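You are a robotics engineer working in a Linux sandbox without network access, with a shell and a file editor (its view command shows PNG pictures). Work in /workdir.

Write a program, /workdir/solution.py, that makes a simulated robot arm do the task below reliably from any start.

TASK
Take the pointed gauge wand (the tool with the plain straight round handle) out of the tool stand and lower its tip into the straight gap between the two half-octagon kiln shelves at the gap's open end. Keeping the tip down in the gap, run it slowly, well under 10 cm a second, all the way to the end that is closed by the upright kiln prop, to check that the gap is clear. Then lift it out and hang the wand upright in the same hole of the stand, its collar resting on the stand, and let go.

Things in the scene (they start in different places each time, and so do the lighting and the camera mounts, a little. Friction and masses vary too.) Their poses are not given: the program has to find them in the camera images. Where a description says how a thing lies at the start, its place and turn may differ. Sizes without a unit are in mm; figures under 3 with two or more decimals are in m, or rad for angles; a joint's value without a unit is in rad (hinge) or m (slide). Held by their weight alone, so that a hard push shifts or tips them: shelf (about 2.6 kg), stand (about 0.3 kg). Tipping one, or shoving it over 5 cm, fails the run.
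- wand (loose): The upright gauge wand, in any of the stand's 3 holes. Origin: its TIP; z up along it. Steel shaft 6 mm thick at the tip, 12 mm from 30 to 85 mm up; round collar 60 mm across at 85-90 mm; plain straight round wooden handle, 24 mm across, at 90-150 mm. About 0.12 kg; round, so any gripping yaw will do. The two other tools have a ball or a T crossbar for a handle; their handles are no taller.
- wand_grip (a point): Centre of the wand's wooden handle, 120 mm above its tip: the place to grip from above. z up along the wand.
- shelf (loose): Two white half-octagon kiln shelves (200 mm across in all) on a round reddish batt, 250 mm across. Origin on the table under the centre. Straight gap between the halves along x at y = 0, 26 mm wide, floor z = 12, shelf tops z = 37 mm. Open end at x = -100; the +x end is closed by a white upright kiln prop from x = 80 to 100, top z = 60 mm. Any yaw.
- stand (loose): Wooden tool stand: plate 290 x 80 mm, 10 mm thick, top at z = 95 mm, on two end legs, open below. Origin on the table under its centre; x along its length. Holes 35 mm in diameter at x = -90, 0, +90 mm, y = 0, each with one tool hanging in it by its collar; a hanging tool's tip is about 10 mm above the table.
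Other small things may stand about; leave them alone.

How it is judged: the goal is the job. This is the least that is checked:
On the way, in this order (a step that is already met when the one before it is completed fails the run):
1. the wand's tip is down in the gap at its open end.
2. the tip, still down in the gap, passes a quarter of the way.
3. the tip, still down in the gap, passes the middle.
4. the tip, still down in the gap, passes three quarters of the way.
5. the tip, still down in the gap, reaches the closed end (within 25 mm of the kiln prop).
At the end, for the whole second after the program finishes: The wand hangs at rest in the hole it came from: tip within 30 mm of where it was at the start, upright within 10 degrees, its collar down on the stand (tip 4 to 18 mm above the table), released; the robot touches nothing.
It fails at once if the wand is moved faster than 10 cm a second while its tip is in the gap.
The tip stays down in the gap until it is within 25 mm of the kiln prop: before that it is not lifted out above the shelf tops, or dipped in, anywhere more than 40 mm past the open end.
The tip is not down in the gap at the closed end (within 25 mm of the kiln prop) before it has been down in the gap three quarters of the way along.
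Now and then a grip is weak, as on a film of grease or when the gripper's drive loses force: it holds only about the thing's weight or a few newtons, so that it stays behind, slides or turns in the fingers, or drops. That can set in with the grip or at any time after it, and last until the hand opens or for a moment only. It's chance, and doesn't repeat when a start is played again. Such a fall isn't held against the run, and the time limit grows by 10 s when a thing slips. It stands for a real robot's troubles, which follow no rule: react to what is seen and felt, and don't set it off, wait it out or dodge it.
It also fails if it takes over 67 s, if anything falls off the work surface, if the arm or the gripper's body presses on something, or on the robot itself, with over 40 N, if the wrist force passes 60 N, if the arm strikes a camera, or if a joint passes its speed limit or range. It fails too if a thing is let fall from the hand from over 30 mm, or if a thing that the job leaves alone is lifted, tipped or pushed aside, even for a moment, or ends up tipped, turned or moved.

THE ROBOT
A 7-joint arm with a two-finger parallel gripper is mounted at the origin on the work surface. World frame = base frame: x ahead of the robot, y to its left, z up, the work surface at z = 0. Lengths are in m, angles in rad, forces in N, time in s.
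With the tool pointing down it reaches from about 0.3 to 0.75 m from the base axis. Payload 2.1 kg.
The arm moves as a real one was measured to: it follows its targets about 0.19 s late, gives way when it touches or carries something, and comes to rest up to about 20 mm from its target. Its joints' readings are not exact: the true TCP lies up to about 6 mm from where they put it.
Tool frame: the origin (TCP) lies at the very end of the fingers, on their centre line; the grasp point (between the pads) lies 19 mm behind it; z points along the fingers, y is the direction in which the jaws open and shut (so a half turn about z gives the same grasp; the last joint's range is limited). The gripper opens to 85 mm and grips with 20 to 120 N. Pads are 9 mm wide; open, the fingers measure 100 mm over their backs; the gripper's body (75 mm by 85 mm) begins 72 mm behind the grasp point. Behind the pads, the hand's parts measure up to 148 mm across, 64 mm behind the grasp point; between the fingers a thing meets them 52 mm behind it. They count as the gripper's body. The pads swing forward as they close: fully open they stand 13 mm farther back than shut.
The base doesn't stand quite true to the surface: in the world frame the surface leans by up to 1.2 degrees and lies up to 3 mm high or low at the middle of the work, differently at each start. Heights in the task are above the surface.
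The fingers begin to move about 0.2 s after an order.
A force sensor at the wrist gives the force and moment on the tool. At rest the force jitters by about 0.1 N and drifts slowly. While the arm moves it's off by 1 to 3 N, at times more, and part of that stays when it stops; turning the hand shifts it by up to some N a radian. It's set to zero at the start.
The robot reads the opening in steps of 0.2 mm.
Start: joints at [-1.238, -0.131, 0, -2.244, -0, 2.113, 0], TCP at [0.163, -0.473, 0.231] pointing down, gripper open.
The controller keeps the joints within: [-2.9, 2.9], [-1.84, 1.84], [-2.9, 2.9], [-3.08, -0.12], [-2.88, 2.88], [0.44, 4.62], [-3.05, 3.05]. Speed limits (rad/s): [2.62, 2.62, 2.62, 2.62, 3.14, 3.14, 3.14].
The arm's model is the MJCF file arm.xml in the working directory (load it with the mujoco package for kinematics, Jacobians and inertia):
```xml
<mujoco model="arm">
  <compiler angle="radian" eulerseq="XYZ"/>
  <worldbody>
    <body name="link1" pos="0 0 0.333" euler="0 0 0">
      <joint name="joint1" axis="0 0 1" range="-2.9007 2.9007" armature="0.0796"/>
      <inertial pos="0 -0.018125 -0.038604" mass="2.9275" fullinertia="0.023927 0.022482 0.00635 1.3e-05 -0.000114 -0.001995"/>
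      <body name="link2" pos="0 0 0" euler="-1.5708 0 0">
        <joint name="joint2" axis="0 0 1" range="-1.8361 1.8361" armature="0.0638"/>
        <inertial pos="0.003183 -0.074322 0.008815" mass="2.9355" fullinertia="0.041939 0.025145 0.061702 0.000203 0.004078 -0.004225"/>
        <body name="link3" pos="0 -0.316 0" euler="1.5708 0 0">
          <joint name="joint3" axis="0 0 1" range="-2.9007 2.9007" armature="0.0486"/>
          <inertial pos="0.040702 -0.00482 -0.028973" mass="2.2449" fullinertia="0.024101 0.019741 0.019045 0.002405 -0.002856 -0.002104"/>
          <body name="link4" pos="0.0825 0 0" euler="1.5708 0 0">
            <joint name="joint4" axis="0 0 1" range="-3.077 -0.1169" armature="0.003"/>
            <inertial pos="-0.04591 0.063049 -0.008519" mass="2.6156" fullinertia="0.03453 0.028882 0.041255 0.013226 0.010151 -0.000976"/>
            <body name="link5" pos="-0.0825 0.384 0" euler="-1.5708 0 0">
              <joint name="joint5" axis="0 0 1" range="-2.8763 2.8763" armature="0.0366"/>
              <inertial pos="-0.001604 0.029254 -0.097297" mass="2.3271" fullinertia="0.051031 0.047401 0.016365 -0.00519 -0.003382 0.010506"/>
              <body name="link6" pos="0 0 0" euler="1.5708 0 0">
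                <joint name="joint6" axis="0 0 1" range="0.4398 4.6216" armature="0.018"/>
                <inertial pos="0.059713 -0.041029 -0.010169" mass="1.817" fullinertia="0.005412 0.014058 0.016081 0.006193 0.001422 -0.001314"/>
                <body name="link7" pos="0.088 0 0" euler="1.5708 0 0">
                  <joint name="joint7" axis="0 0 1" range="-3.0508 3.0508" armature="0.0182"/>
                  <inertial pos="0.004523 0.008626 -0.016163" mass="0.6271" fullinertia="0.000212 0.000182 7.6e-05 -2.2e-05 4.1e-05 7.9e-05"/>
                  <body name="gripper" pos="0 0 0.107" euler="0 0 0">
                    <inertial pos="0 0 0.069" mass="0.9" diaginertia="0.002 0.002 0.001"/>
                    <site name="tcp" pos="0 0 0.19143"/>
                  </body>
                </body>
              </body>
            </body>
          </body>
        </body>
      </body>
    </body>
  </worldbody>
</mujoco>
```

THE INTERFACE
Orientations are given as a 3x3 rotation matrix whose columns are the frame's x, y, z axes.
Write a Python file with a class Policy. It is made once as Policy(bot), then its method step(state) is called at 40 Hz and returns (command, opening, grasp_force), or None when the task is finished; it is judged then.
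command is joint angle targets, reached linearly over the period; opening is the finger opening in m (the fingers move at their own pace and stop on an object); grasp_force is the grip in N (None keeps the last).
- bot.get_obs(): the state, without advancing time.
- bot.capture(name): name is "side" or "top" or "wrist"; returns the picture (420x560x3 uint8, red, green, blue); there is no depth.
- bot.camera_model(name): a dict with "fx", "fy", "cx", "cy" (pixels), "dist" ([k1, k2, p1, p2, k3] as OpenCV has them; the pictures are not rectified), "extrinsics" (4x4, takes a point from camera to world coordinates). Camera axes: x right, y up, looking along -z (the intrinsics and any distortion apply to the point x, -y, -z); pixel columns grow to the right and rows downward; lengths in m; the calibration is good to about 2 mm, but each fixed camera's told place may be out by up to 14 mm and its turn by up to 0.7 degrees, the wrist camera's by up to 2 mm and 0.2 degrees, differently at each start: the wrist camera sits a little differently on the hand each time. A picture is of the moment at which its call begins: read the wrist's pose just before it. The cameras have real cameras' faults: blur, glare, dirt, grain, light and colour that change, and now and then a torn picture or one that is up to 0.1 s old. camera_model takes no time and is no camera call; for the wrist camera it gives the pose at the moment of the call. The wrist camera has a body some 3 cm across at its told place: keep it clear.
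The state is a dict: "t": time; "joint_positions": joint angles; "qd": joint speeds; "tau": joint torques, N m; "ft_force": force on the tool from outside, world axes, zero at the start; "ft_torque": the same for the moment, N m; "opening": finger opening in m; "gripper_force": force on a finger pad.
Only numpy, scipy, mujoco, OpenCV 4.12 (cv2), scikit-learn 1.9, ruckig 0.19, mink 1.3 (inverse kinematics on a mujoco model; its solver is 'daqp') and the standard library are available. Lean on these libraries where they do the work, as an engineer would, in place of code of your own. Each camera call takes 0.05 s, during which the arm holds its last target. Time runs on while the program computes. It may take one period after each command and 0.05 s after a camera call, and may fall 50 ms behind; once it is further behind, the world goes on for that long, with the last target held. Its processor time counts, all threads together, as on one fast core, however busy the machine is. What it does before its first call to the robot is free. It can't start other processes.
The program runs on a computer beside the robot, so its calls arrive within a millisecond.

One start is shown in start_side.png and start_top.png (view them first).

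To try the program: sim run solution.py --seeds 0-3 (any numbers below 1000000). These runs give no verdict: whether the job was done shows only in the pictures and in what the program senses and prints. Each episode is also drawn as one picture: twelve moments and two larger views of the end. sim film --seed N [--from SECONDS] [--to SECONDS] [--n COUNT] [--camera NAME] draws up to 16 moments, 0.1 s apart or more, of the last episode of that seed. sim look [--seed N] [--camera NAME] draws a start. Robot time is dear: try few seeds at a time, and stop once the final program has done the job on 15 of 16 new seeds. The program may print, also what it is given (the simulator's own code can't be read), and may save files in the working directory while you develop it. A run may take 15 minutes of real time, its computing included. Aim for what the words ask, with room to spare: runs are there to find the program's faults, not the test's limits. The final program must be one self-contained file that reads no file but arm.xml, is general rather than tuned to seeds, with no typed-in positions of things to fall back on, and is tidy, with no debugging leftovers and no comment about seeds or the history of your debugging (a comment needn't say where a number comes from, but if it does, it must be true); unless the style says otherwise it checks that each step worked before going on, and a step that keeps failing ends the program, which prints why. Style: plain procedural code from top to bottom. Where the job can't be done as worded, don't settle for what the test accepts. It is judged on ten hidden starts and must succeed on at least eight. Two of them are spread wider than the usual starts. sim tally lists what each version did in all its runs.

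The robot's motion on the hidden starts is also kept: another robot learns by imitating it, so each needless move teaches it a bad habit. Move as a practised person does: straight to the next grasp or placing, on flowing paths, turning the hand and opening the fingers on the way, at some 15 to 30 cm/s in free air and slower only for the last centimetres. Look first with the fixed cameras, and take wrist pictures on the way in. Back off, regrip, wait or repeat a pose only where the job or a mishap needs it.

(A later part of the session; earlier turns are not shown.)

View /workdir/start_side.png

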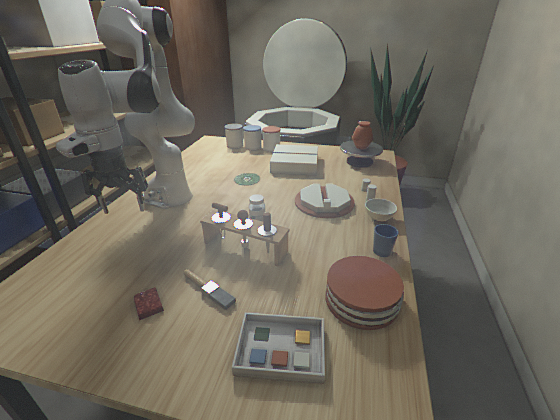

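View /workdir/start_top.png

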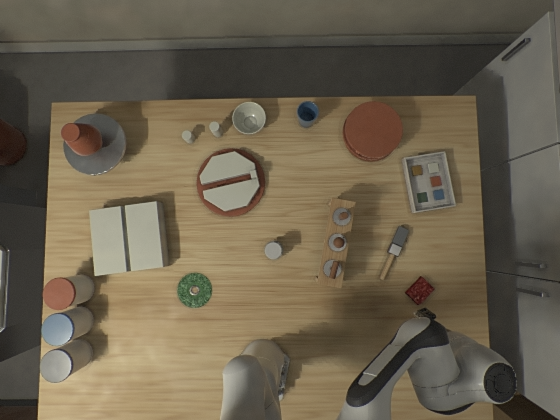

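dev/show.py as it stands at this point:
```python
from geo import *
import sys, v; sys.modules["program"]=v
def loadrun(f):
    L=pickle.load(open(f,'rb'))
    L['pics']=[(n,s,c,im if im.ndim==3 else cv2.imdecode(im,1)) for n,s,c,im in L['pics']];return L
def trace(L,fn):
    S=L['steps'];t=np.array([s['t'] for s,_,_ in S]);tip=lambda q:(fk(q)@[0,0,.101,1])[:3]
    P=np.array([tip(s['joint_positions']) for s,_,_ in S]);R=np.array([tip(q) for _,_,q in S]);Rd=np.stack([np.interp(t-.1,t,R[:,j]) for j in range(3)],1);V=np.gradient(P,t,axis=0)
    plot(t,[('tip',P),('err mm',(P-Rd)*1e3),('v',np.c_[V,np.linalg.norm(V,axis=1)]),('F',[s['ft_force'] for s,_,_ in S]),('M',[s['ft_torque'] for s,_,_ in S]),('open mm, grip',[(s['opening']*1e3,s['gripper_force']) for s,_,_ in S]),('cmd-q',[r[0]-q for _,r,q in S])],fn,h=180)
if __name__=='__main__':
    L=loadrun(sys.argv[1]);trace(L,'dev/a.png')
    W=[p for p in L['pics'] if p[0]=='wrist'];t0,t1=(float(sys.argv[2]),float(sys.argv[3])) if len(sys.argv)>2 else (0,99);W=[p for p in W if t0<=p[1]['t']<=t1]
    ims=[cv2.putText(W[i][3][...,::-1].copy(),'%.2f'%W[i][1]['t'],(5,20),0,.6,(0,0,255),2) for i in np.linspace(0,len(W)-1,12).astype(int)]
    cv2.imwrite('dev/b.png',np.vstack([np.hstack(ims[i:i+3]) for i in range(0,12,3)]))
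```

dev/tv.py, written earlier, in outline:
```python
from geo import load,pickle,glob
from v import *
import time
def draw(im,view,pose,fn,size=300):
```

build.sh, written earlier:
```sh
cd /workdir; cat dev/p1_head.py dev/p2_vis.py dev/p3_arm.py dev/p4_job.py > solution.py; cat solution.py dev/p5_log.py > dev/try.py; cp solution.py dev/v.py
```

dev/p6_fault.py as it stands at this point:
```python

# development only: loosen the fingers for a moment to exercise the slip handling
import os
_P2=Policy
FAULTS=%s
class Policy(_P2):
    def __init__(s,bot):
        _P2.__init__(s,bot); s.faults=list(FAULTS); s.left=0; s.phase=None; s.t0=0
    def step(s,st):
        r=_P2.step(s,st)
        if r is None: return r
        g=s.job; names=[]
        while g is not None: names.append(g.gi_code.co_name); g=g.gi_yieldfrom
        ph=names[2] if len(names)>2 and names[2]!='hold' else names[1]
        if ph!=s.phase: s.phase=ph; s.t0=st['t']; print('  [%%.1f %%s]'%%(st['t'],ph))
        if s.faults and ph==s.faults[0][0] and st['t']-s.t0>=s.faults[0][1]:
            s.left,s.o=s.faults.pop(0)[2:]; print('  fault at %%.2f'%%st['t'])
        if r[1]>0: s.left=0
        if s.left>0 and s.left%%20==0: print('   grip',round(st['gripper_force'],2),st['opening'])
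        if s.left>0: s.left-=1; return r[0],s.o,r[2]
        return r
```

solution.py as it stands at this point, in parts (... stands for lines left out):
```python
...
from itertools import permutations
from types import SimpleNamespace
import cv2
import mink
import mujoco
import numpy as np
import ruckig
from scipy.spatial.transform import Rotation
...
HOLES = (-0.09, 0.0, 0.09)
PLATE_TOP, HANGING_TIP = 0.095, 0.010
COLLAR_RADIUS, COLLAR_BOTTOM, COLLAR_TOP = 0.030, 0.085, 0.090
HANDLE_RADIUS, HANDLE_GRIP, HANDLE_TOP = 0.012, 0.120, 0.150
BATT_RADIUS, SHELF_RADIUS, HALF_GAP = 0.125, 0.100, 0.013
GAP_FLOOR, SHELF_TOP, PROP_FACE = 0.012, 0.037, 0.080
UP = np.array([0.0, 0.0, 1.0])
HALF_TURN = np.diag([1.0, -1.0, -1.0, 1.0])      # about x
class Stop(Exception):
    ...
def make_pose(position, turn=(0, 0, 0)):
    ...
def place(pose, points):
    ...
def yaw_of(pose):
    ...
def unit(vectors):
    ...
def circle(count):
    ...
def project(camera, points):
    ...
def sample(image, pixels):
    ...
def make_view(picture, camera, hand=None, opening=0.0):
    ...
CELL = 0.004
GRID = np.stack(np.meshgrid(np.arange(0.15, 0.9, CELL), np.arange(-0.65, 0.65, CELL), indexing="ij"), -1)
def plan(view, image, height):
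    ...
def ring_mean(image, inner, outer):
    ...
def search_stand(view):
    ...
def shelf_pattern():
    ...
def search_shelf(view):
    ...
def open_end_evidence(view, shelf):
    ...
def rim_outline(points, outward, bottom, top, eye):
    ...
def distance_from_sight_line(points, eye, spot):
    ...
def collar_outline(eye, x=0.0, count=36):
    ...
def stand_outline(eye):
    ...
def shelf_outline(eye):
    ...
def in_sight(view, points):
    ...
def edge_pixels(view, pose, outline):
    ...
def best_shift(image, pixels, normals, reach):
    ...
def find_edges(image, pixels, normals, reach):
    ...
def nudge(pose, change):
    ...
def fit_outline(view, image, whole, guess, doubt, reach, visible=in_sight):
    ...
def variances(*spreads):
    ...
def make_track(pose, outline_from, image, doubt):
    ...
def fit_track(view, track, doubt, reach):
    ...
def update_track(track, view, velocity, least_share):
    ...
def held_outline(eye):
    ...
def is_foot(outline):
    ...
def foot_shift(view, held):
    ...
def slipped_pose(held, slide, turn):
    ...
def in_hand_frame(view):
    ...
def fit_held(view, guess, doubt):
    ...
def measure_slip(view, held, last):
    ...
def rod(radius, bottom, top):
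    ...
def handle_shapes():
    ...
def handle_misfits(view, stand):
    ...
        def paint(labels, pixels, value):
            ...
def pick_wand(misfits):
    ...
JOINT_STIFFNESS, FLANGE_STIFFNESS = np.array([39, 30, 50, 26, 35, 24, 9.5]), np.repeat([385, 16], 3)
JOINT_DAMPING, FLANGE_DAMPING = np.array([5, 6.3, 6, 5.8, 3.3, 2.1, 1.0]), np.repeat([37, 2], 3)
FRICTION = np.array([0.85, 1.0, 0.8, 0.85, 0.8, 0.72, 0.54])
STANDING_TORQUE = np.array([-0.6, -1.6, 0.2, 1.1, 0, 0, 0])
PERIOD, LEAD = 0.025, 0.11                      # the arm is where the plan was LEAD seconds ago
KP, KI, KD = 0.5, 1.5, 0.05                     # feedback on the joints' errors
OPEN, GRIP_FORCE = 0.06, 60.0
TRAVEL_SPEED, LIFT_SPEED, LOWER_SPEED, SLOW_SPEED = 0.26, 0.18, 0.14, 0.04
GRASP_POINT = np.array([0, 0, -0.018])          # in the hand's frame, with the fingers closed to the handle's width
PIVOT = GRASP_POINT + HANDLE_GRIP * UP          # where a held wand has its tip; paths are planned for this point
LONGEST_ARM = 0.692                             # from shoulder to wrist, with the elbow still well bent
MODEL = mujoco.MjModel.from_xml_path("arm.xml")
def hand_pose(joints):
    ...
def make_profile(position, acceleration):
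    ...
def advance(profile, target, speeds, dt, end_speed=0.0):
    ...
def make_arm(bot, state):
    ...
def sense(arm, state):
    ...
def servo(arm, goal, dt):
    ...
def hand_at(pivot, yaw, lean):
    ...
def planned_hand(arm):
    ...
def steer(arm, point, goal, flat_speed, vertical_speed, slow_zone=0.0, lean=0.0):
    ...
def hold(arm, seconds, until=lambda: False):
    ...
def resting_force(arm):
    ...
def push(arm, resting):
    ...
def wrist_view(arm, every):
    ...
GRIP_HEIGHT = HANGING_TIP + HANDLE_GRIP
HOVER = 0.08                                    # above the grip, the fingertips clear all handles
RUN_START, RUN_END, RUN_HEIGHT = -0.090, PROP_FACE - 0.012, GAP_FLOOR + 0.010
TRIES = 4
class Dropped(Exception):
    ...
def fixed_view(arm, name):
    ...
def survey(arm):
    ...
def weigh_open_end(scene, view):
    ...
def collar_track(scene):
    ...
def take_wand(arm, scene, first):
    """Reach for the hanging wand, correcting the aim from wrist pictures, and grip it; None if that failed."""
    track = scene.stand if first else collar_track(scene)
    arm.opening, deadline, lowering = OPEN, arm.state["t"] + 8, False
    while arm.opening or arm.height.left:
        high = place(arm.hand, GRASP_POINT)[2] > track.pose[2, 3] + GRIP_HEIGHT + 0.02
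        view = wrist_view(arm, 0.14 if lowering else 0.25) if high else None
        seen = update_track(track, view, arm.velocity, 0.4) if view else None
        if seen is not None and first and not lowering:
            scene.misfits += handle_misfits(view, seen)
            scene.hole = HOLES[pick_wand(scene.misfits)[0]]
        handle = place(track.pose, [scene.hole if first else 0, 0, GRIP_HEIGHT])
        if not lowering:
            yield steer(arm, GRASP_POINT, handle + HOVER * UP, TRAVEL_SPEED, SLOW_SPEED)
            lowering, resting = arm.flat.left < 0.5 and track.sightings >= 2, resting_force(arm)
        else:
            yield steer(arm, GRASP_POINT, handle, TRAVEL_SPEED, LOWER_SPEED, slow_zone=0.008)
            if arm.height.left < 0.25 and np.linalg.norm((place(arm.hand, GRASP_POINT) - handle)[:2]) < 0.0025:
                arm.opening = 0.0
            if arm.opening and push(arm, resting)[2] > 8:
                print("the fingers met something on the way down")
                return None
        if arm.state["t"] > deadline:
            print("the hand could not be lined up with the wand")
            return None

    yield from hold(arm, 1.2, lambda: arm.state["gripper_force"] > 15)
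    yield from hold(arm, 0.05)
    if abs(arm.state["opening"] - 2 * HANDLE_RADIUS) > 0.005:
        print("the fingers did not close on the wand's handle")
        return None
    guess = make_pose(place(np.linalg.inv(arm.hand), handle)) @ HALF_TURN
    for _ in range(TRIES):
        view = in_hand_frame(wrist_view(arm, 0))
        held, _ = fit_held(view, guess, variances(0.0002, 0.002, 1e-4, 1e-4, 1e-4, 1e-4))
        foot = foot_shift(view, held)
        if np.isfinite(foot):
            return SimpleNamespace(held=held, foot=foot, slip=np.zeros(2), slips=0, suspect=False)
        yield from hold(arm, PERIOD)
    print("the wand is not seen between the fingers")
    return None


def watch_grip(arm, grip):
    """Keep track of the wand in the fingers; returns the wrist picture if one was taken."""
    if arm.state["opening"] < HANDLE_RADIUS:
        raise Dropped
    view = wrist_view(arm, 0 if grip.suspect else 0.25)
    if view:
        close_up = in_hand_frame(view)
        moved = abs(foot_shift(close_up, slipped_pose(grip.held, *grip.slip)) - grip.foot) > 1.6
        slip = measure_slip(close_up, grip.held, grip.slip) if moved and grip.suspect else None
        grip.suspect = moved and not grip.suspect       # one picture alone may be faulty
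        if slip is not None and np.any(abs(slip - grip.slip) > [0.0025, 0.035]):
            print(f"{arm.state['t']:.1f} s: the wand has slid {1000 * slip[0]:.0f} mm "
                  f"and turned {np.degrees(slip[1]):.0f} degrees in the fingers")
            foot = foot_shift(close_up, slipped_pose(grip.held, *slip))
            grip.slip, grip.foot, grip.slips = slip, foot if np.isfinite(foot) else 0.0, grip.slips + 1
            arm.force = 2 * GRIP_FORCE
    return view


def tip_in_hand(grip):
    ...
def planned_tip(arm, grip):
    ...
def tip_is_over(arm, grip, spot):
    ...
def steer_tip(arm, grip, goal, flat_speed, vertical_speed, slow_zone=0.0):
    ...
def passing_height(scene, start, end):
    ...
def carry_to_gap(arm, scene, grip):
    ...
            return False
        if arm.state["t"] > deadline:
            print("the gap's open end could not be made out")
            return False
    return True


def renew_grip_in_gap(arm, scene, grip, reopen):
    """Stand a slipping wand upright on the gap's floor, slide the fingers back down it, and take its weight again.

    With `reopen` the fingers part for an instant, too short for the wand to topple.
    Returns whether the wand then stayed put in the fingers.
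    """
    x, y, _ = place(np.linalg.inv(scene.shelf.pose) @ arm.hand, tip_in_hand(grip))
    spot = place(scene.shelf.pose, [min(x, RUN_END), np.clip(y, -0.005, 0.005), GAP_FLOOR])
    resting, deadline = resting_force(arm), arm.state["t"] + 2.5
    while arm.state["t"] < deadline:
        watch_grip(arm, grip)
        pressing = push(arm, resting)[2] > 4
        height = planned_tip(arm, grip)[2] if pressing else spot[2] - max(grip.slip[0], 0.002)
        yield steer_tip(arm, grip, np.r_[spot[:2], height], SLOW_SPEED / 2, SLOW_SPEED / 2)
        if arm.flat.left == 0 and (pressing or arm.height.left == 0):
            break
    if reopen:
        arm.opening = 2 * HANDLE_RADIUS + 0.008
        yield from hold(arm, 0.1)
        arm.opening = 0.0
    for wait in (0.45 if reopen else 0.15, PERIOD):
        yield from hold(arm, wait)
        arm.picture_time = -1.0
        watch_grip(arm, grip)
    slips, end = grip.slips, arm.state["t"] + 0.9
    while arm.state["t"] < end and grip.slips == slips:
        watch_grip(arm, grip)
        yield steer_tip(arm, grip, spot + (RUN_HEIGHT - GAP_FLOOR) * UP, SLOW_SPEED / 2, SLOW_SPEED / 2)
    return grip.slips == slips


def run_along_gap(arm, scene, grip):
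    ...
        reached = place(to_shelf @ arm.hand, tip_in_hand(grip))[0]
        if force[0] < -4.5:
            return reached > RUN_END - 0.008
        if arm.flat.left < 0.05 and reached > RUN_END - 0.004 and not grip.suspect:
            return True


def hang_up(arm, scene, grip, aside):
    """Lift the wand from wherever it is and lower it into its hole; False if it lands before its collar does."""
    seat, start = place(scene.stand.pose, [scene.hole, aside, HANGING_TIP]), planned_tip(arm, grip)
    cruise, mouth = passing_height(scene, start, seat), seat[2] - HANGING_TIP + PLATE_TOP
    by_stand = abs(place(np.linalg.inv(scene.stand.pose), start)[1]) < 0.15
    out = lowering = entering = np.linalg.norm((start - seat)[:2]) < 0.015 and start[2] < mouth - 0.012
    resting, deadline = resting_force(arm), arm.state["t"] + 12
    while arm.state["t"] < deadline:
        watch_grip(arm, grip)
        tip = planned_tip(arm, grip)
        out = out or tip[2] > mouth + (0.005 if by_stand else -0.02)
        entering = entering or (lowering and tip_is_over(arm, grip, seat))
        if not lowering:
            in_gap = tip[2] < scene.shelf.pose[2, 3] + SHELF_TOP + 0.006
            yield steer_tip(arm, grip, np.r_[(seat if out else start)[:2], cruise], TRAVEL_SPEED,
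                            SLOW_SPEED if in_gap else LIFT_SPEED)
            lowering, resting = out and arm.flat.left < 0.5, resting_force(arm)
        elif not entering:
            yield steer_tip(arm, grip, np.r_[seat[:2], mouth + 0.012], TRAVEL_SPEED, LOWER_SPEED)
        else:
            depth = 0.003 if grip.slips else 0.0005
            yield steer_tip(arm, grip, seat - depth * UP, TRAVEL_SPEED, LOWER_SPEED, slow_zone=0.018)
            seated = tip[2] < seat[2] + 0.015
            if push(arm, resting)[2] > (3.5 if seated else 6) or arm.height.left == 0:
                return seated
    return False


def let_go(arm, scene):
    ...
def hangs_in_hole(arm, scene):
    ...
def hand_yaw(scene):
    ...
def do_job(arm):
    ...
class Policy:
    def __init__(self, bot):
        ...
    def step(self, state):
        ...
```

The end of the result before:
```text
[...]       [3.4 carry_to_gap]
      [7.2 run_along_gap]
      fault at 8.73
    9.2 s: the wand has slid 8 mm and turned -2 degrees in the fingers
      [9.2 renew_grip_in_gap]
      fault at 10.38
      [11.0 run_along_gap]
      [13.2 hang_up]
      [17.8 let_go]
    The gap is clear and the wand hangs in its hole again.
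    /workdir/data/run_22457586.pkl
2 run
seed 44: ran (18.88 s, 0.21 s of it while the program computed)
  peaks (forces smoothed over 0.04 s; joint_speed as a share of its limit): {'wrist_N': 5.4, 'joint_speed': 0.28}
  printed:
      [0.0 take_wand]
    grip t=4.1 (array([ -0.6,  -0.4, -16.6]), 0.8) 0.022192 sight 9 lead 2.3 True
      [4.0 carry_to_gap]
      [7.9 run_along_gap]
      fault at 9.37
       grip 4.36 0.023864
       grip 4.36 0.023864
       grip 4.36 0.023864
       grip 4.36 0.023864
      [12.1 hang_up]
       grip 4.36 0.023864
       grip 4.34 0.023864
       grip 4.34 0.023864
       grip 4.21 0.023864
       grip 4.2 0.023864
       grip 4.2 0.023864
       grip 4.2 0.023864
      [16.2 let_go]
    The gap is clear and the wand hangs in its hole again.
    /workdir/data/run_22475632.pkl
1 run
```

```bash
cd /workdir; python - <<'E'
s=open('dev/p6_fault.py').read()
s=s.replace("        if s.left>0: s.left-=1;","        if s.left>100: s.o+=1e-6*np.clip(st['gripper_force']-.35,-1,3)\n        if s.left>0: s.left-=1;")
open('dev/p6_fault.py','w').write(s)
E
mk(){ (cat dev/try.py; python -c "print(open('dev/p6_fault.py').read()%'''$2''')") > dev/$1.py; }
mk fd "[('run_along_gap',0,999,.0238)]"
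sim run dev/fd.py --seeds 44-47 | grep -v drawn
```

```text
seed 44: ran (23.56 s, 0.21 s of it while the program computed)
  peaks (forces smoothed over 0.04 s; joint_speed as a share of its limit): {'wrist_N': 12.9, 'joint_speed': 0.28}
  printed:
      [0.0 take_wand]
    grip t=4.1 (array([ -0.8,  -0.1, -16.5]), 1.2) 0.022192 sight 9 lead 2.3 True
      [4.0 carry_to_gap]
      [7.9 run_along_gap]
      fault at 7.90
       grip 3.3 0.023864
       grip 2.0 0.023864
       grip 1.3 0.023864
       grip 0.91 0.024016000000000003
       grip 0.7 0.024016000000000003
    11.4 s: the wand has slid 12 mm and turned -1 degrees in the fingers
      [11.4 renew_grip_in_gap]
       grip 0.88 0.024016000000000003
       grip 6.75 0.024016000000000003
       grip 0.0 0.024016000000000003
      [13.2 run_along_gap]
    13.6 s: the wand has slid 23 mm and turned -1 degrees in the fingers
      [13.6 renew_grip_in_gap]
       grip 0.7 0.024016000000000003
    14.2 s: the wand has slid 18 mm and turned -2 degrees in the fingers
       grip 4.38 0.024016000000000003
    15.2 s: the wand has slid 9 mm and turned -3 degrees in the fingers
      [16.1 run_along_gap]
      [16.8 hang_up]
      [20.9 let_go]
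    The gap is clear and the wand hangs in its hole again.
    /workdir/data/run_22499604.pkl
seed 45: ran (19.77 s, 0.1 s of it while the program computed)
  peaks (forces smoothed over 0.04 s; joint_speed as a share of its limit): {'wrist_N': 4.42, 'joint_speed': 0.29}
  printed:
      [0.0 take_wand]
    grip t=3.8 (array([ -1. ,  -1.4, -17. ]), -0.3) 0.022192 sight 13 lead 3.5 True
      [3.8 carry_to_gap]
      [7.6 run_along_gap]
      fault at 7.58
       grip 3.25 0.023864
       grip 2.13 0.023864
       grip 1.37 0.023864
       grip 0.96 0.024016000000000003
       grip 0.7 0.024016000000000003
       grip 0.58 0.024016000000000003
      [11.7 hang_up]
       grip 0.49 0.024016000000000003
       grip 0.45 0.024016000000000003
       grip 0.0 0.024016000000000003
       grip 0.0 0.024016000000000003
       grip 0.0 0.024016000000000003
       grip 0.0 0.024016000000000003
       grip 0.0 0.023864
      [16.6 let_go]
      [17.8 hangs_in_hole]
    Stopped: the wand is not seen hanging in its hole, and can't be picked up from anywhere else
    /workdir/data/run_22498261.pkl
seed 46: ran (22.26 s, 0.16 s of it while the program computed)
  peaks (forces smoothed over 0.04 s; joint_speed as a share of its limit): {'wrist_N': 10.89, 'joint_speed': 0.25}
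  printed:
      [0.0 take_wand]
    grip t=3.3 (array([ -1.,  -1., -17.]), 0.2) 0.022344000000000003 sight 9 lead 1.4 True
      [3.2 carry_to_gap]
      [7.3 run_along_gap]
      fault at 7.28
       grip 3.19 0.023864
       grip 2.03 0.023864
       grip 1.34 0.023864
       grip 0.95 0.024016000000000003
       grip 0.71 0.024016000000000003
    10.9 s: the wand has slid 11 mm and turned 2 degrees in the fingers
      [10.8 renew_grip_in_gap]
       grip 1.35 0.024016000000000003
       grip 6.95 0.024016000000000003
       grip 0.9 0.024016000000000003
      [12.6 run_along_gap]
       grip 0.93 0.024016000000000003
      [13.5 hang_up]
       grip 0.6 0.024016000000000003
    13.7 s: the wand has slid 27 mm and turned 12 degrees in the fingers
    14.1 s: the wand has slid 40 mm and turned 11 degrees in the fingers
       grip 0.0 0.024016000000000003
       grip 0.0 0.024016000000000003
       grip 0.0 0.024016000000000003
       grip 0.0 0.024016000000000003
       grip 0.0 0.024016000000000003
       grip 0.0 0.024016000000000003
       grip 0.0 0.024016000000000003
       grip 0.0 0.024016000000000003
      [19.2 let_go]
      [20.3 hangs_in_hole]
    Stopped: the wand is not seen hanging in its hole, and can't be picked up from anywhere else
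    /workdir/data/run_22501825.pkl
seed 47: ran (26.13 s, 0.21 s of it while the program computed)
  peaks (forces smoothed over 0.04 s; joint_speed as a share of its limit): {'wrist_N': 8.15, 'joint_speed': 0.39}
  printed:
      [0.0 take_wand]
    grip t=4.0 (array([ -0.8,  -0.6, -17.2]), 0.1) 0.022344000000000003 sight 8 lead 2.7 True
      [3.9 carry_to_gap]
      [8.5 run_along_gap]
      fault at 8.53
       grip 3.2 0.023864
       grip 2.08 0.023864
       grip 1.33 0.023864
       grip 0.96 0.024016000000000003
       grip 0.71 0.024016000000000003
       grip 0.56 0.024016000000000003
    12.6 s: the wand has slid 12 mm and turned -3 degrees in the fingers
      [12.5 renew_grip_in_gap]
       grip 0.55 0.024016000000000003
    13.5 s: the wand has slid 2 mm and turned -3 degrees in the fingers
       grip 1.03 0.024016000000000003
       grip 0.36 0.024016000000000003
    14.3 s: the wand has slid 9 mm and turned -4 degrees in the fingers
       grip 0.65 0.024016000000000003
    15.4 s: the wand has slid 2 mm and turned -4 degrees in the fingers
       grip 0.27 0.024016000000000003
    16.3 s: the wand has slid -2 mm and turned -3 degrees in the fingers
    17.6 s: the wand has slid -11 mm and turned 3 degrees in the fingers
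      [18.5 run_along_gap]
      [18.9 hang_up]
      [23.4 let_go]
    The gap is clear and the wand hangs in its hole again.
    /workdir/data/run_22505378.pkl
4 run
```

```bash
cd /workdir; cat > dev/ts.py <<'E'
from show import *
from tv import *
A=[]
for f,t0,t1 in (('22505378',12,19),('22498261',11.5,14),('22501825',13,14.6),('22499604',13.3,16.5)):
    L=loadrun(f'data/run_{f}.pkl');tg,g=L['grips'][0];sh=L['scene'].shelf.pose;last=np.zeros(2);print(f);k=0
    for n,s,cam,im in L['pics']:
        if n!='wrist' or not t0<s['t']<t1: continue
        v=make_view(im,cam,fk(s['joint_positions']),s['opening']);h=in_hand_frame(v);m=measure_slip(h,g.held,last);k+=1
        if m is not None: last=m
        print(round(s['t'],2),'floor slide %.1f'%((place(np.linalg.inv(sh)@v.hand@g.held,[0,0,-.12])[2]-.012)*1e3),m if m is None else (m*[1e3,57.3]).round(1),round(foot_shift(h,g.held),1))
        if k%3==0: A.append(draw(im,SimpleNamespace(**vars(h),hand=None),slipped_pose(g.held,*last),held_outline,300))
grid(A,6,'dev/a.png')
E
python dev/ts.py
```

View /workdir/dev/a.png

```text
22505378
12.21 floor slide 10.7 [9.1 0.4] 1.7
12.46 floor slide 11.1 [11.6 -2.7] 3.7
12.53 floor slide 11.1 [11.9 -3.8] 4.1
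12.78 floor slide 10.4 [11.6 -5.8] 4.8
13.03 floor slide 8.4 [ 8.9 -4.1] 3.6
13.33 floor slide 2.6 [ 2.5 -4.5] 1.3
13.41 floor slide 2.7 [ 2.5 -4.2] 1.3
13.66 floor slide 2.9 [ 2.5 -4.2] 1.3
13.91 floor slide 4.9 [ 3.9 -4.8] 2.0
14.16 floor slide 9.2 [ 8.7 -3.8] 3.7
14.23 floor slide 10.0 [ 9.1 -3.6] 3.6
14.48 floor slide 11.7 [11.2 -4. ] 3.9
14.73 floor slide 13.8 [13.5 -4.1] 4.7
14.98 floor slide 11.5 [11. -4.] 4.0
15.23 floor slide 5.0 [ 4.5 -4. ] 1.7
15.31 floor slide 3.1 [ 2.7 -4.4] 1.4
16.11 floor slide 1.6 [-1.6 -3.1] -0.0
16.18 floor slide 1.6 [-1.6 -3. ] -0.1
16.23 floor slide 1.6 [-1.7 -2.7] -0.0
16.48 floor slide 1.6 [-1.7 -2.9] -0.1
16.73 floor slide 1.3 [-1.8 -3. ] -0.1
17.48 floor slide -3.9 [-9.9  5.5] -5.0
17.56 floor slide -3.9 [-10.6   5. ] -5.0
17.81 floor slide -3.7 [-10.    5.4] -5.0
18.06 floor slide -3.9 [-10.5   5.1] inf
18.31 floor slide -3.7 [-9.1  6. ] -4.8
18.56 floor slide -3.8 [-8.5  6.5] -4.1
18.81 floor slide -3.8 [-9.9  5.4] -4.2
22498261
11.75 floor slide 10.4 [-0.  -0.7] -0.2
12.0 floor slide 12.5 [ 1.  -0.1] -0.4
12.25 floor slide 23.6 [1.5 1.3] -0.4
12.5 floor slide 33.5 [3.5 1.1] 0.2
12.75 floor slide 56.1 [23.5 -9.3] 1.7
12.82 floor slide 70.7 None 3.0
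13.07 floor slide 114.0 None inf
13.15 floor slide 122.5 None inf
13.4 floor slide 126.9 None inf
13.47 floor slide 126.8 None 0.3
13.72 floor slide 125.3 None inf
13.8 floor slide 125.6 None inf
22501825
13.11 floor slide 19.5 [21.4  4.9] 3.7
13.36 floor slide 19.5 [24.3  9.9] 1.4
13.61 floor slide 20.2 [26.4 11.7] 0.5
13.68 floor slide 20.7 [26.7 11.5] 1.1
13.93 floor slide 30.0 [39.3 10.9] 3.3
14.01 floor slide 33.5 [40.  10.9] -3.7
14.26 floor slide 45.4 None inf
14.33 floor slide 48.2 None -0.1
14.58 floor slide 57.7 None 0.5
22499604
13.47 floor slide 19.6 [22.1 -0.6] inf
13.55 floor slide 20.1 [22.6 -0.9] inf
13.8 floor slide 19.9 [22.1 -2.8] inf
14.05 floor slide 16.2 [17.  -2.5] 4.8
14.12 floor slide 16.3 [17.  -1.8] 4.3
14.38 floor slide 15.9 None 4.3
15.07 floor slide 8.1 [ 9.2 -3.1] 2.8
15.15 floor slide 8.1 [ 8.6 -2.2] 2.8
15.4 floor slide 8.3 [ 8.6 -2.1] 2.6
15.65 floor slide 8.9 [ 8.8 -2.7] 2.7
15.9 floor slide 13.4 [ 8.6 -2.4] 2.8
16.18 floor slide 15.1 [ 8.8 -2.6] 2.4
16.43 floor slide 16.2 [ 8.8 -2.7] 2.5
```

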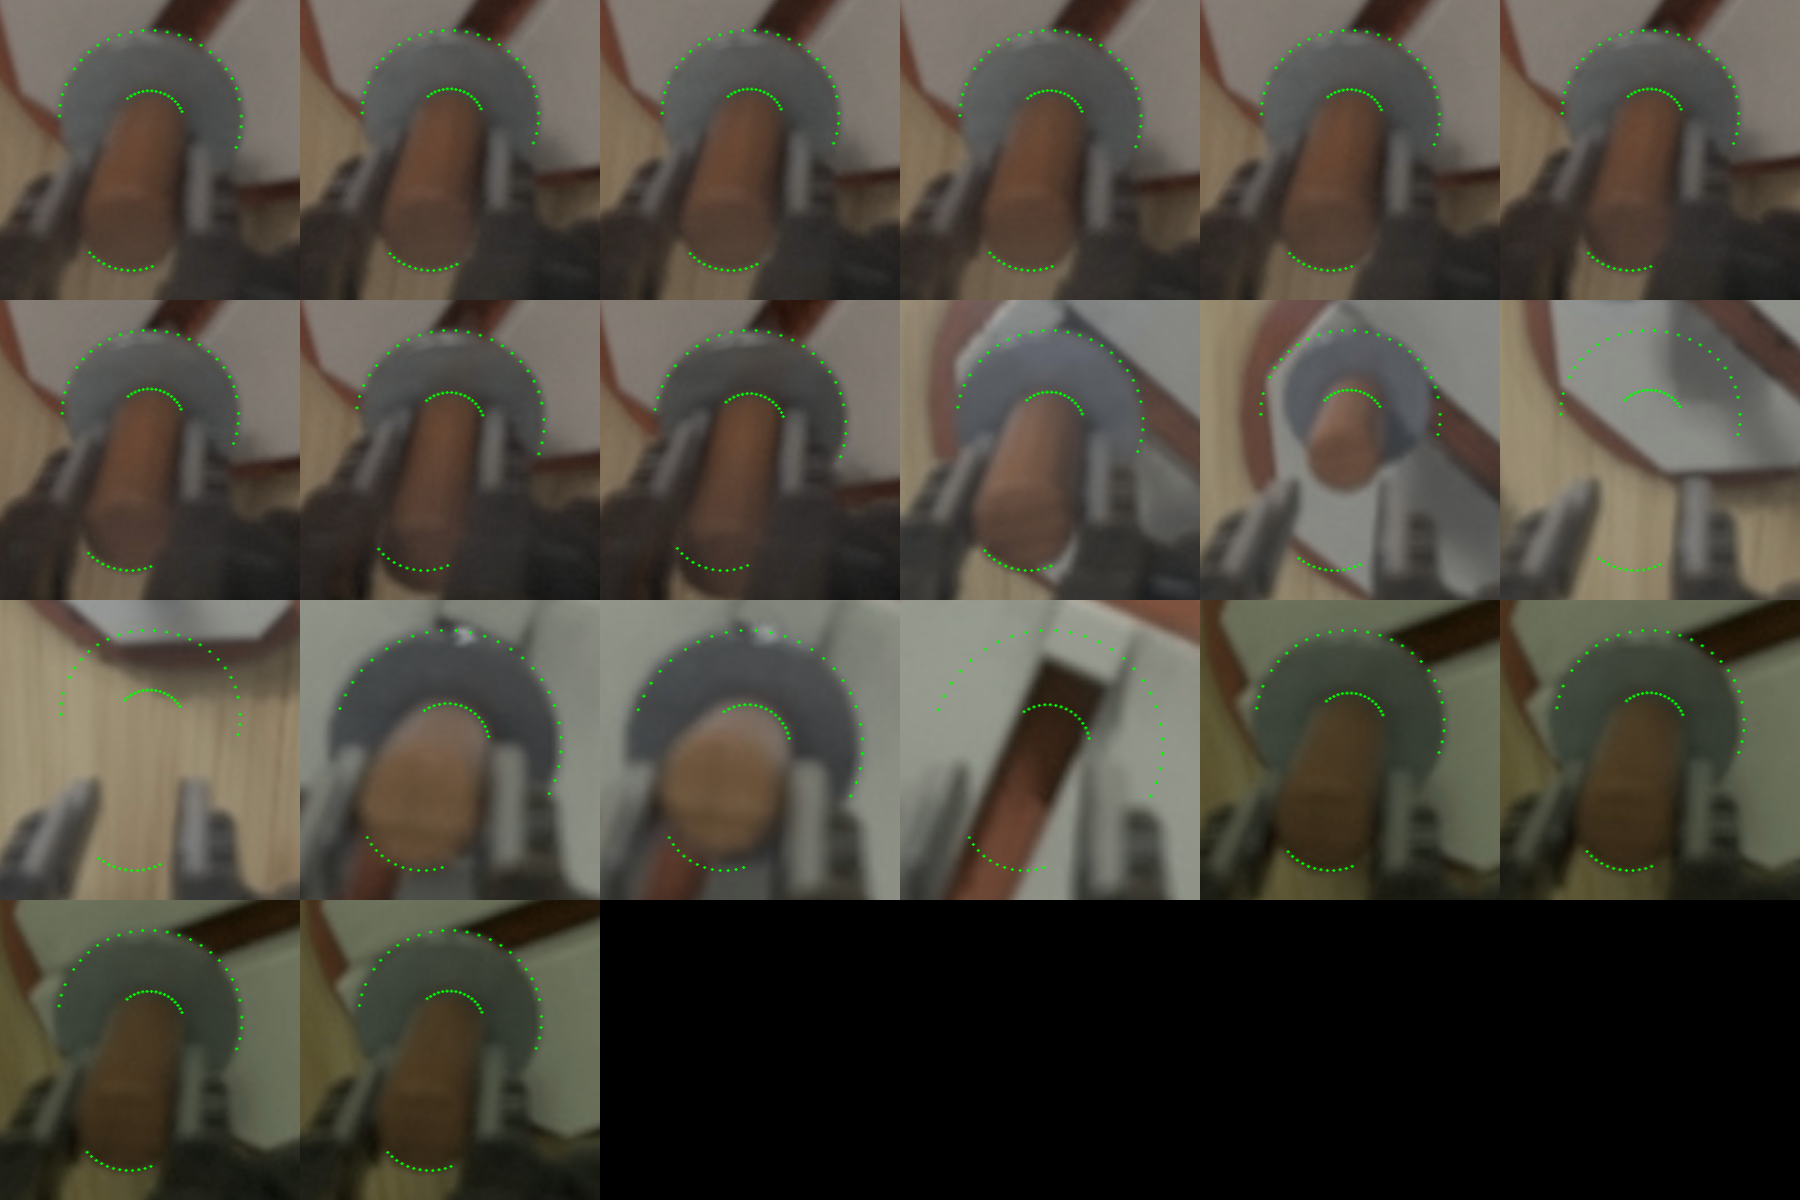

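```bash
cd /workdir; python - <<'E'
s=open('dev/p4_job.py').read()
a=s.index('    guess = make_pose(place(np.linalg.inv(arm.hand), handle))');b=s.index('def watch_grip')
s=s[:a]+'''    grip = SimpleNamespace(slips=0)
    if not (yield from measure_grip(arm, grip, handle, variances(0.0002, 0.002, 1e-4, 1e-4, 1e-4, 1e-4))):
        print("the wand is not seen between the fingers")
        return None
    return grip


def measure_grip(arm, grip, handle, doubt):
    """Note how the wand, its handle expected at `handle`, sits in a fresh grip; False if it isn't seen there."""
    guess = make_pose(place(np.linalg.inv(arm.hand), handle)) @ HALF_TURN
    for _ in range(TRIES):
        view = in_hand_frame(wrist_view(arm, 0))
        pose, _ = fit_held(view, guess, doubt)
        foot = foot_shift(view, pose)
        if np.isfinite(foot):
            grip.held, grip.slip = make_pose(pose[:3, 3]) @ HALF_TURN, np.array([0, -np.arcsin(pose[0, 2])])
            grip.foot, grip.suspect = foot, False
            return True
        yield from hold(arm, PERIOD)
    return False


'''+s[b:]
s=s.replace('''        print("the fingers did not close on the wand's handle")
''','''        print("the fingers did not close on the wand's handle")
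        if first and arm.state["opening"] > HANDLE_RADIUS:
            scene.misfits[HOLES.index(scene.hole), 0] += 100        # it was one of the other tools
''')
a=s.index('def renew_grip_in_gap');b=s.index('def hang_up')
s=s[:a]+'''def renew_grip_in_gap(arm, scene, grip):
    """Stand a slipping wand upright on the gap's floor, slide the fingers back down it, and grip it anew.

    The fingers part for an instant only, too short for the wand to topple.
    """
    x, y, _ = place(np.linalg.inv(scene.shelf.pose) @ arm.hand, tip_in_hand(grip))
    spot = place(scene.shelf.pose, [min(x, RUN_END), np.clip(y, -0.005, 0.005), GAP_FLOOR])
    resting, deadline = resting_force(arm), arm.state["t"] + 3
    while arm.state["t"] < deadline:
        watch_grip(arm, grip)
        pressing = push(arm, resting)[2] > 3
        height = planned_tip(arm, grip)[2] if pressing else spot[2] - max(grip.slip[0], 0.0)
        yield steer_tip(arm, grip, np.r_[spot[:2], height], SLOW_SPEED / 2, 0.7 * SLOW_SPEED)
        if arm.flat.left == 0 and (pressing or arm.height.left == 0):
            break
    arm.opening = 2 * HANDLE_RADIUS + 0.008
    yield from hold(arm, 0.1)
    arm.opening = 0.0
    yield from hold(arm, 0.45)
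    doubt = variances(0.003, 0.0005, 0.001, 1e-4, 0.03, 1e-4)
    if not (yield from measure_grip(arm, grip, spot + HANDLE_GRIP * UP, doubt)):
        raise Dropped
    while True:
        yield steer_tip(arm, grip, spot + (RUN_HEIGHT - GAP_FLOOR) * UP, SLOW_SPEED, 0.7 * SLOW_SPEED)
        if arm.height.left == 0:
            return


def run_along_gap(arm, scene, grip):
    """Run the tip to the kiln prop, giving way to walls and floor, and lift it out; False if the gap is blocked."""
    to_shelf, resting = np.linalg.inv(scene.shelf.pose), resting_force(arm)
    line, slips, renewals, at_prop = np.array([0, RUN_HEIGHT]), 0, 0, False
    deadline = arm.state["t"] + 30
    while arm.state["t"] < deadline:
        watch_grip(arm, grip, 0.12 if at_prop else 0.25)
        if grip.slips > slips:
            if renewals == TRIES:
                raise Stop("the wand keeps slipping in the fingers")
            yield from renew_grip_in_gap(arm, scene, grip)
            slips, renewals = grip.slips, renewals + 1
        x, _, z = place(to_shelf, planned_tip(arm, grip))
        if at_prop:
            if z > SHELF_TOP + 0.005 and not grip.suspect:
                return True
            yield steer_tip(arm, grip, place(scene.shelf.pose, [RUN_END, line[0], 0.1]), SLOW_SPEED, SLOW_SPEED)
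            continue
        force = to_shelf[:3, :3] @ push(arm, resting)
        line = np.clip(line + 0.0002 * np.sign(force[1:]) * (abs(force[1:]) > 2.5),
                       [-0.008, RUN_HEIGHT], [0.008, RUN_HEIGHT + 0.006])
        goal = place(scene.shelf.pose, [min(x + 0.03, RUN_END), *line])
        yield steer_tip(arm, grip, goal, SLOW_SPEED, SLOW_SPEED)
        short = RUN_END - place(to_shelf @ arm.hand, tip_in_hand(grip))[0]
        blocked = force[0] < -4.5
        if blocked and short > 0.008:
            return False
        at_prop = blocked or (arm.flat.left < 0.05 and short < 0.004)
    return False


'''+s[b:]
s=s.replace("def watch_grip(arm, grip):","def watch_grip(arm, grip, every=0.25):").replace("0 if grip.suspect else 0.25)","0 if grip.suspect else every)")
open('dev/p4_job.py','w').write(s)
E
sh dev/build.sh
python - <<'E'
import sys;sys.path.insert(0,'/workdir/dev')
from v import *
p=slipped_pose(HALF_TURN,0,.1);print(-np.arcsin(p[0,2]))
E
(cat solution.py; cat <<'E'
import pickle,time
class Policy:
    def __init__(s,b): s.b=b
    def step(s,st):
        pickle.dump({n:(s.b.capture(n),s.b.camera_model(n)) for n in('top','side')},open('/workdir/data/sv%d.pkl'%(time.time()*1e3%1e9),'wb'))
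E
) > dev/cap2.py; sim run dev/cap2.py --seeds 100-135 | grep -c ran
cat > dev/tsv.py <<'E'
from tv import *
import v
A=[]
for k,f in enumerate(sorted(glob.glob('data/sv*'))):
    d=pickle.load(open(f,'rb'));bot=SimpleNamespace(capture=lambda n:d[n][0],camera_model=lambda n:d[n][1],get_obs=lambda:0);v.sense=lambda *a:0
    top=make_view(*d['top']);side=make_view(*d['side'])
    try: sc=v.survey(SimpleNamespace(bot=bot))
    except Stop as e: print(k,e,search_stand(top)[1],search_shelf(top)[1]);cv2.imwrite('dev/bad.png',d['top'][0][...,::-1]);continue
    D=variances(.02,.02,1e-4,1e-4,1e-4,.1)
    print(k,np.array([search_stand(top)[1],search_shelf(top)[1],fit_track(top,sc.stand,D,2)[2],fit_track(top,sc.shelf,D,2)[2],sc.open_end,pick_wand(sc.misfits)[1]]).round(2),sc.stand.pose[:2,3],sc.shelf.pose[:2,3])
    im=d['top'][0][...,::-1].copy()
    for P,c in((place(sc.stand.pose,[sc.hole,0,.1]),(0,255,0)),(place(sc.shelf.pose,[-.09,0,.03]),(255,0,0))): cv2.circle(im,tuple(project(top.camera,P).round().astype(int)),13 if c[1] else 5,c,1,cv2.LINE_AA)
    A.append(cv2.resize(im[115:300,165:400],None,fx=1.4,fy=1.4,interpolation=cv2.INTER_CUBIC))
grid(A,6,'dev/a.png')
E
python dev/tsv.py
```

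View /workdir/dev/a.png

```text
0.1
36
0 [0.27 0.91 0.87 1.   0.62 0.78] [ 0.492 -0.12 ] [0.472 0.127]
1 [0.29 0.89 0.92 1.   0.46 0.75] [ 0.513 -0.143] [0.488 0.117]
2 [0.26 0.9  0.92 1.   0.58 0.69] [ 0.522 -0.28 ] [0.52  0.013]
3 [0.22 0.92 0.79 1.   0.62 1.  ] [ 0.493 -0.326] [0.664 0.043]
4 [0.26 0.93 0.91 1.   0.49 1.05] [ 0.534 -0.101] [0.458 0.097]
5 [0.26 0.89 0.85 1.   0.5  1.36] [ 0.483 -0.29 ] [0.617 0.168]
6 [0.37 0.87 1.   1.   0.43 0.83] [ 0.602 -0.205] [0.684 0.158]
7 [0.33 0.89 0.93 1.   0.58 0.41] [ 0.451 -0.237] [0.516 0.101]
8 [0.27 0.92 0.9  1.   0.53 0.77] [ 0.635 -0.168] [0.489 0.081]
9 [0.38 0.85 0.92 1.   0.66 0.7 ] [ 0.44  -0.157] [0.657 0.066]
10 [0.33 0.92 0.95 1.   0.61 0.95] [ 0.545 -0.206] [ 0.463 -0.016]
11 [0.32 0.9  0.93 1.   0.56 0.35] [ 0.483 -0.221] [0.648 0.079]
12 [0.26 0.91 0.9  1.   0.57 1.1 ] [ 0.468 -0.303] [0.609 0.13 ]
13 [0.29 0.9  0.94 1.   0.56 0.93] [ 0.462 -0.21 ] [0.664 0.208]
14 [0.27 0.91 0.93 1.   0.64 1.05] [ 0.419 -0.342] [0.45  0.106]
15 [0.22 0.82 0.84 1.   0.44 1.03] [ 0.406 -0.311] [0.578 0.054]
16 [0.25 0.87 0.94 1.   0.29 0.69] [ 0.474 -0.158] [0.581 0.18 ]
17 [0.29 0.84 0.93 1.   0.56 0.52] [ 0.484 -0.172] [0.694 0.178]
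18 [0.32 0.9  0.93 1.   0.56 1.25] [ 0.447 -0.249] [0.612 0.195]
19 [0.25 0.9  0.94 1.   0.36 0.9 ] [ 0.532 -0.161] [0.649 0.21 ]
20 [0.24 0.92 0.88 1.   0.59 0.62] [ 0.495 -0.288] [0.495 0.035]
21 [0.23 0.87 0.84 1.   0.53 0.79] [ 0.541 -0.128] [0.635 0.211]
22 [0.16 0.87 0.91 1.   0.48 0.46] [ 0.436 -0.16 ] [0.643 0.011]
23 [0.32 0.93 0.95 1.   0.48 0.64] [ 0.498 -0.266] [ 0.535 -0.027]
24 [0.33 0.85 0.89 1.   0.47 0.81] [ 0.608 -0.248] [0.694 0.228]
25 [0.26 0.86 0.86 1.   0.26 0.66] [ 0.63  -0.125] [0.57  0.184]
26 [0.27 0.93 0.88 1.   0.62 1.13] [ 0.491 -0.343] [0.552 0.104]
27 [0.28 0.89 0.87 1.   0.42 0.9 ] [ 0.585 -0.213] [0.529 0.196]
28 [0.28 0.88 0.92 1.   0.6  0.85] [ 0.454 -0.305] [0.494 0.102]
29 [0.25 0.88 0.89 1.   0.5  0.86] [ 0.557 -0.26 ] [0.632 0.18 ]
30 [0.24 0.84 0.91 1.   0.58 1.04] [ 0.531 -0.291] [0.601 0.171]
31 [0.36 0.93 0.93 1.   0.5  0.85] [ 0.572 -0.085] [0.591 0.109]
32 [0.29 0.93 0.79 1.   0.59 0.69] [ 0.59  -0.234] [0.53 0.14]
33 [0.26 0.91 0.87 1.   0.55 0.9 ] [ 0.528 -0.296] [0.55  0.108]
34 [0.24 0.88 0.89 1.   0.56 0.43] [ 0.453 -0.21 ] [0.686 0.016]
35 [0.35 0.94 0.88 1.   0.56 0.41] [ 0.551 -0.22 ] [0.484 0.121]
```

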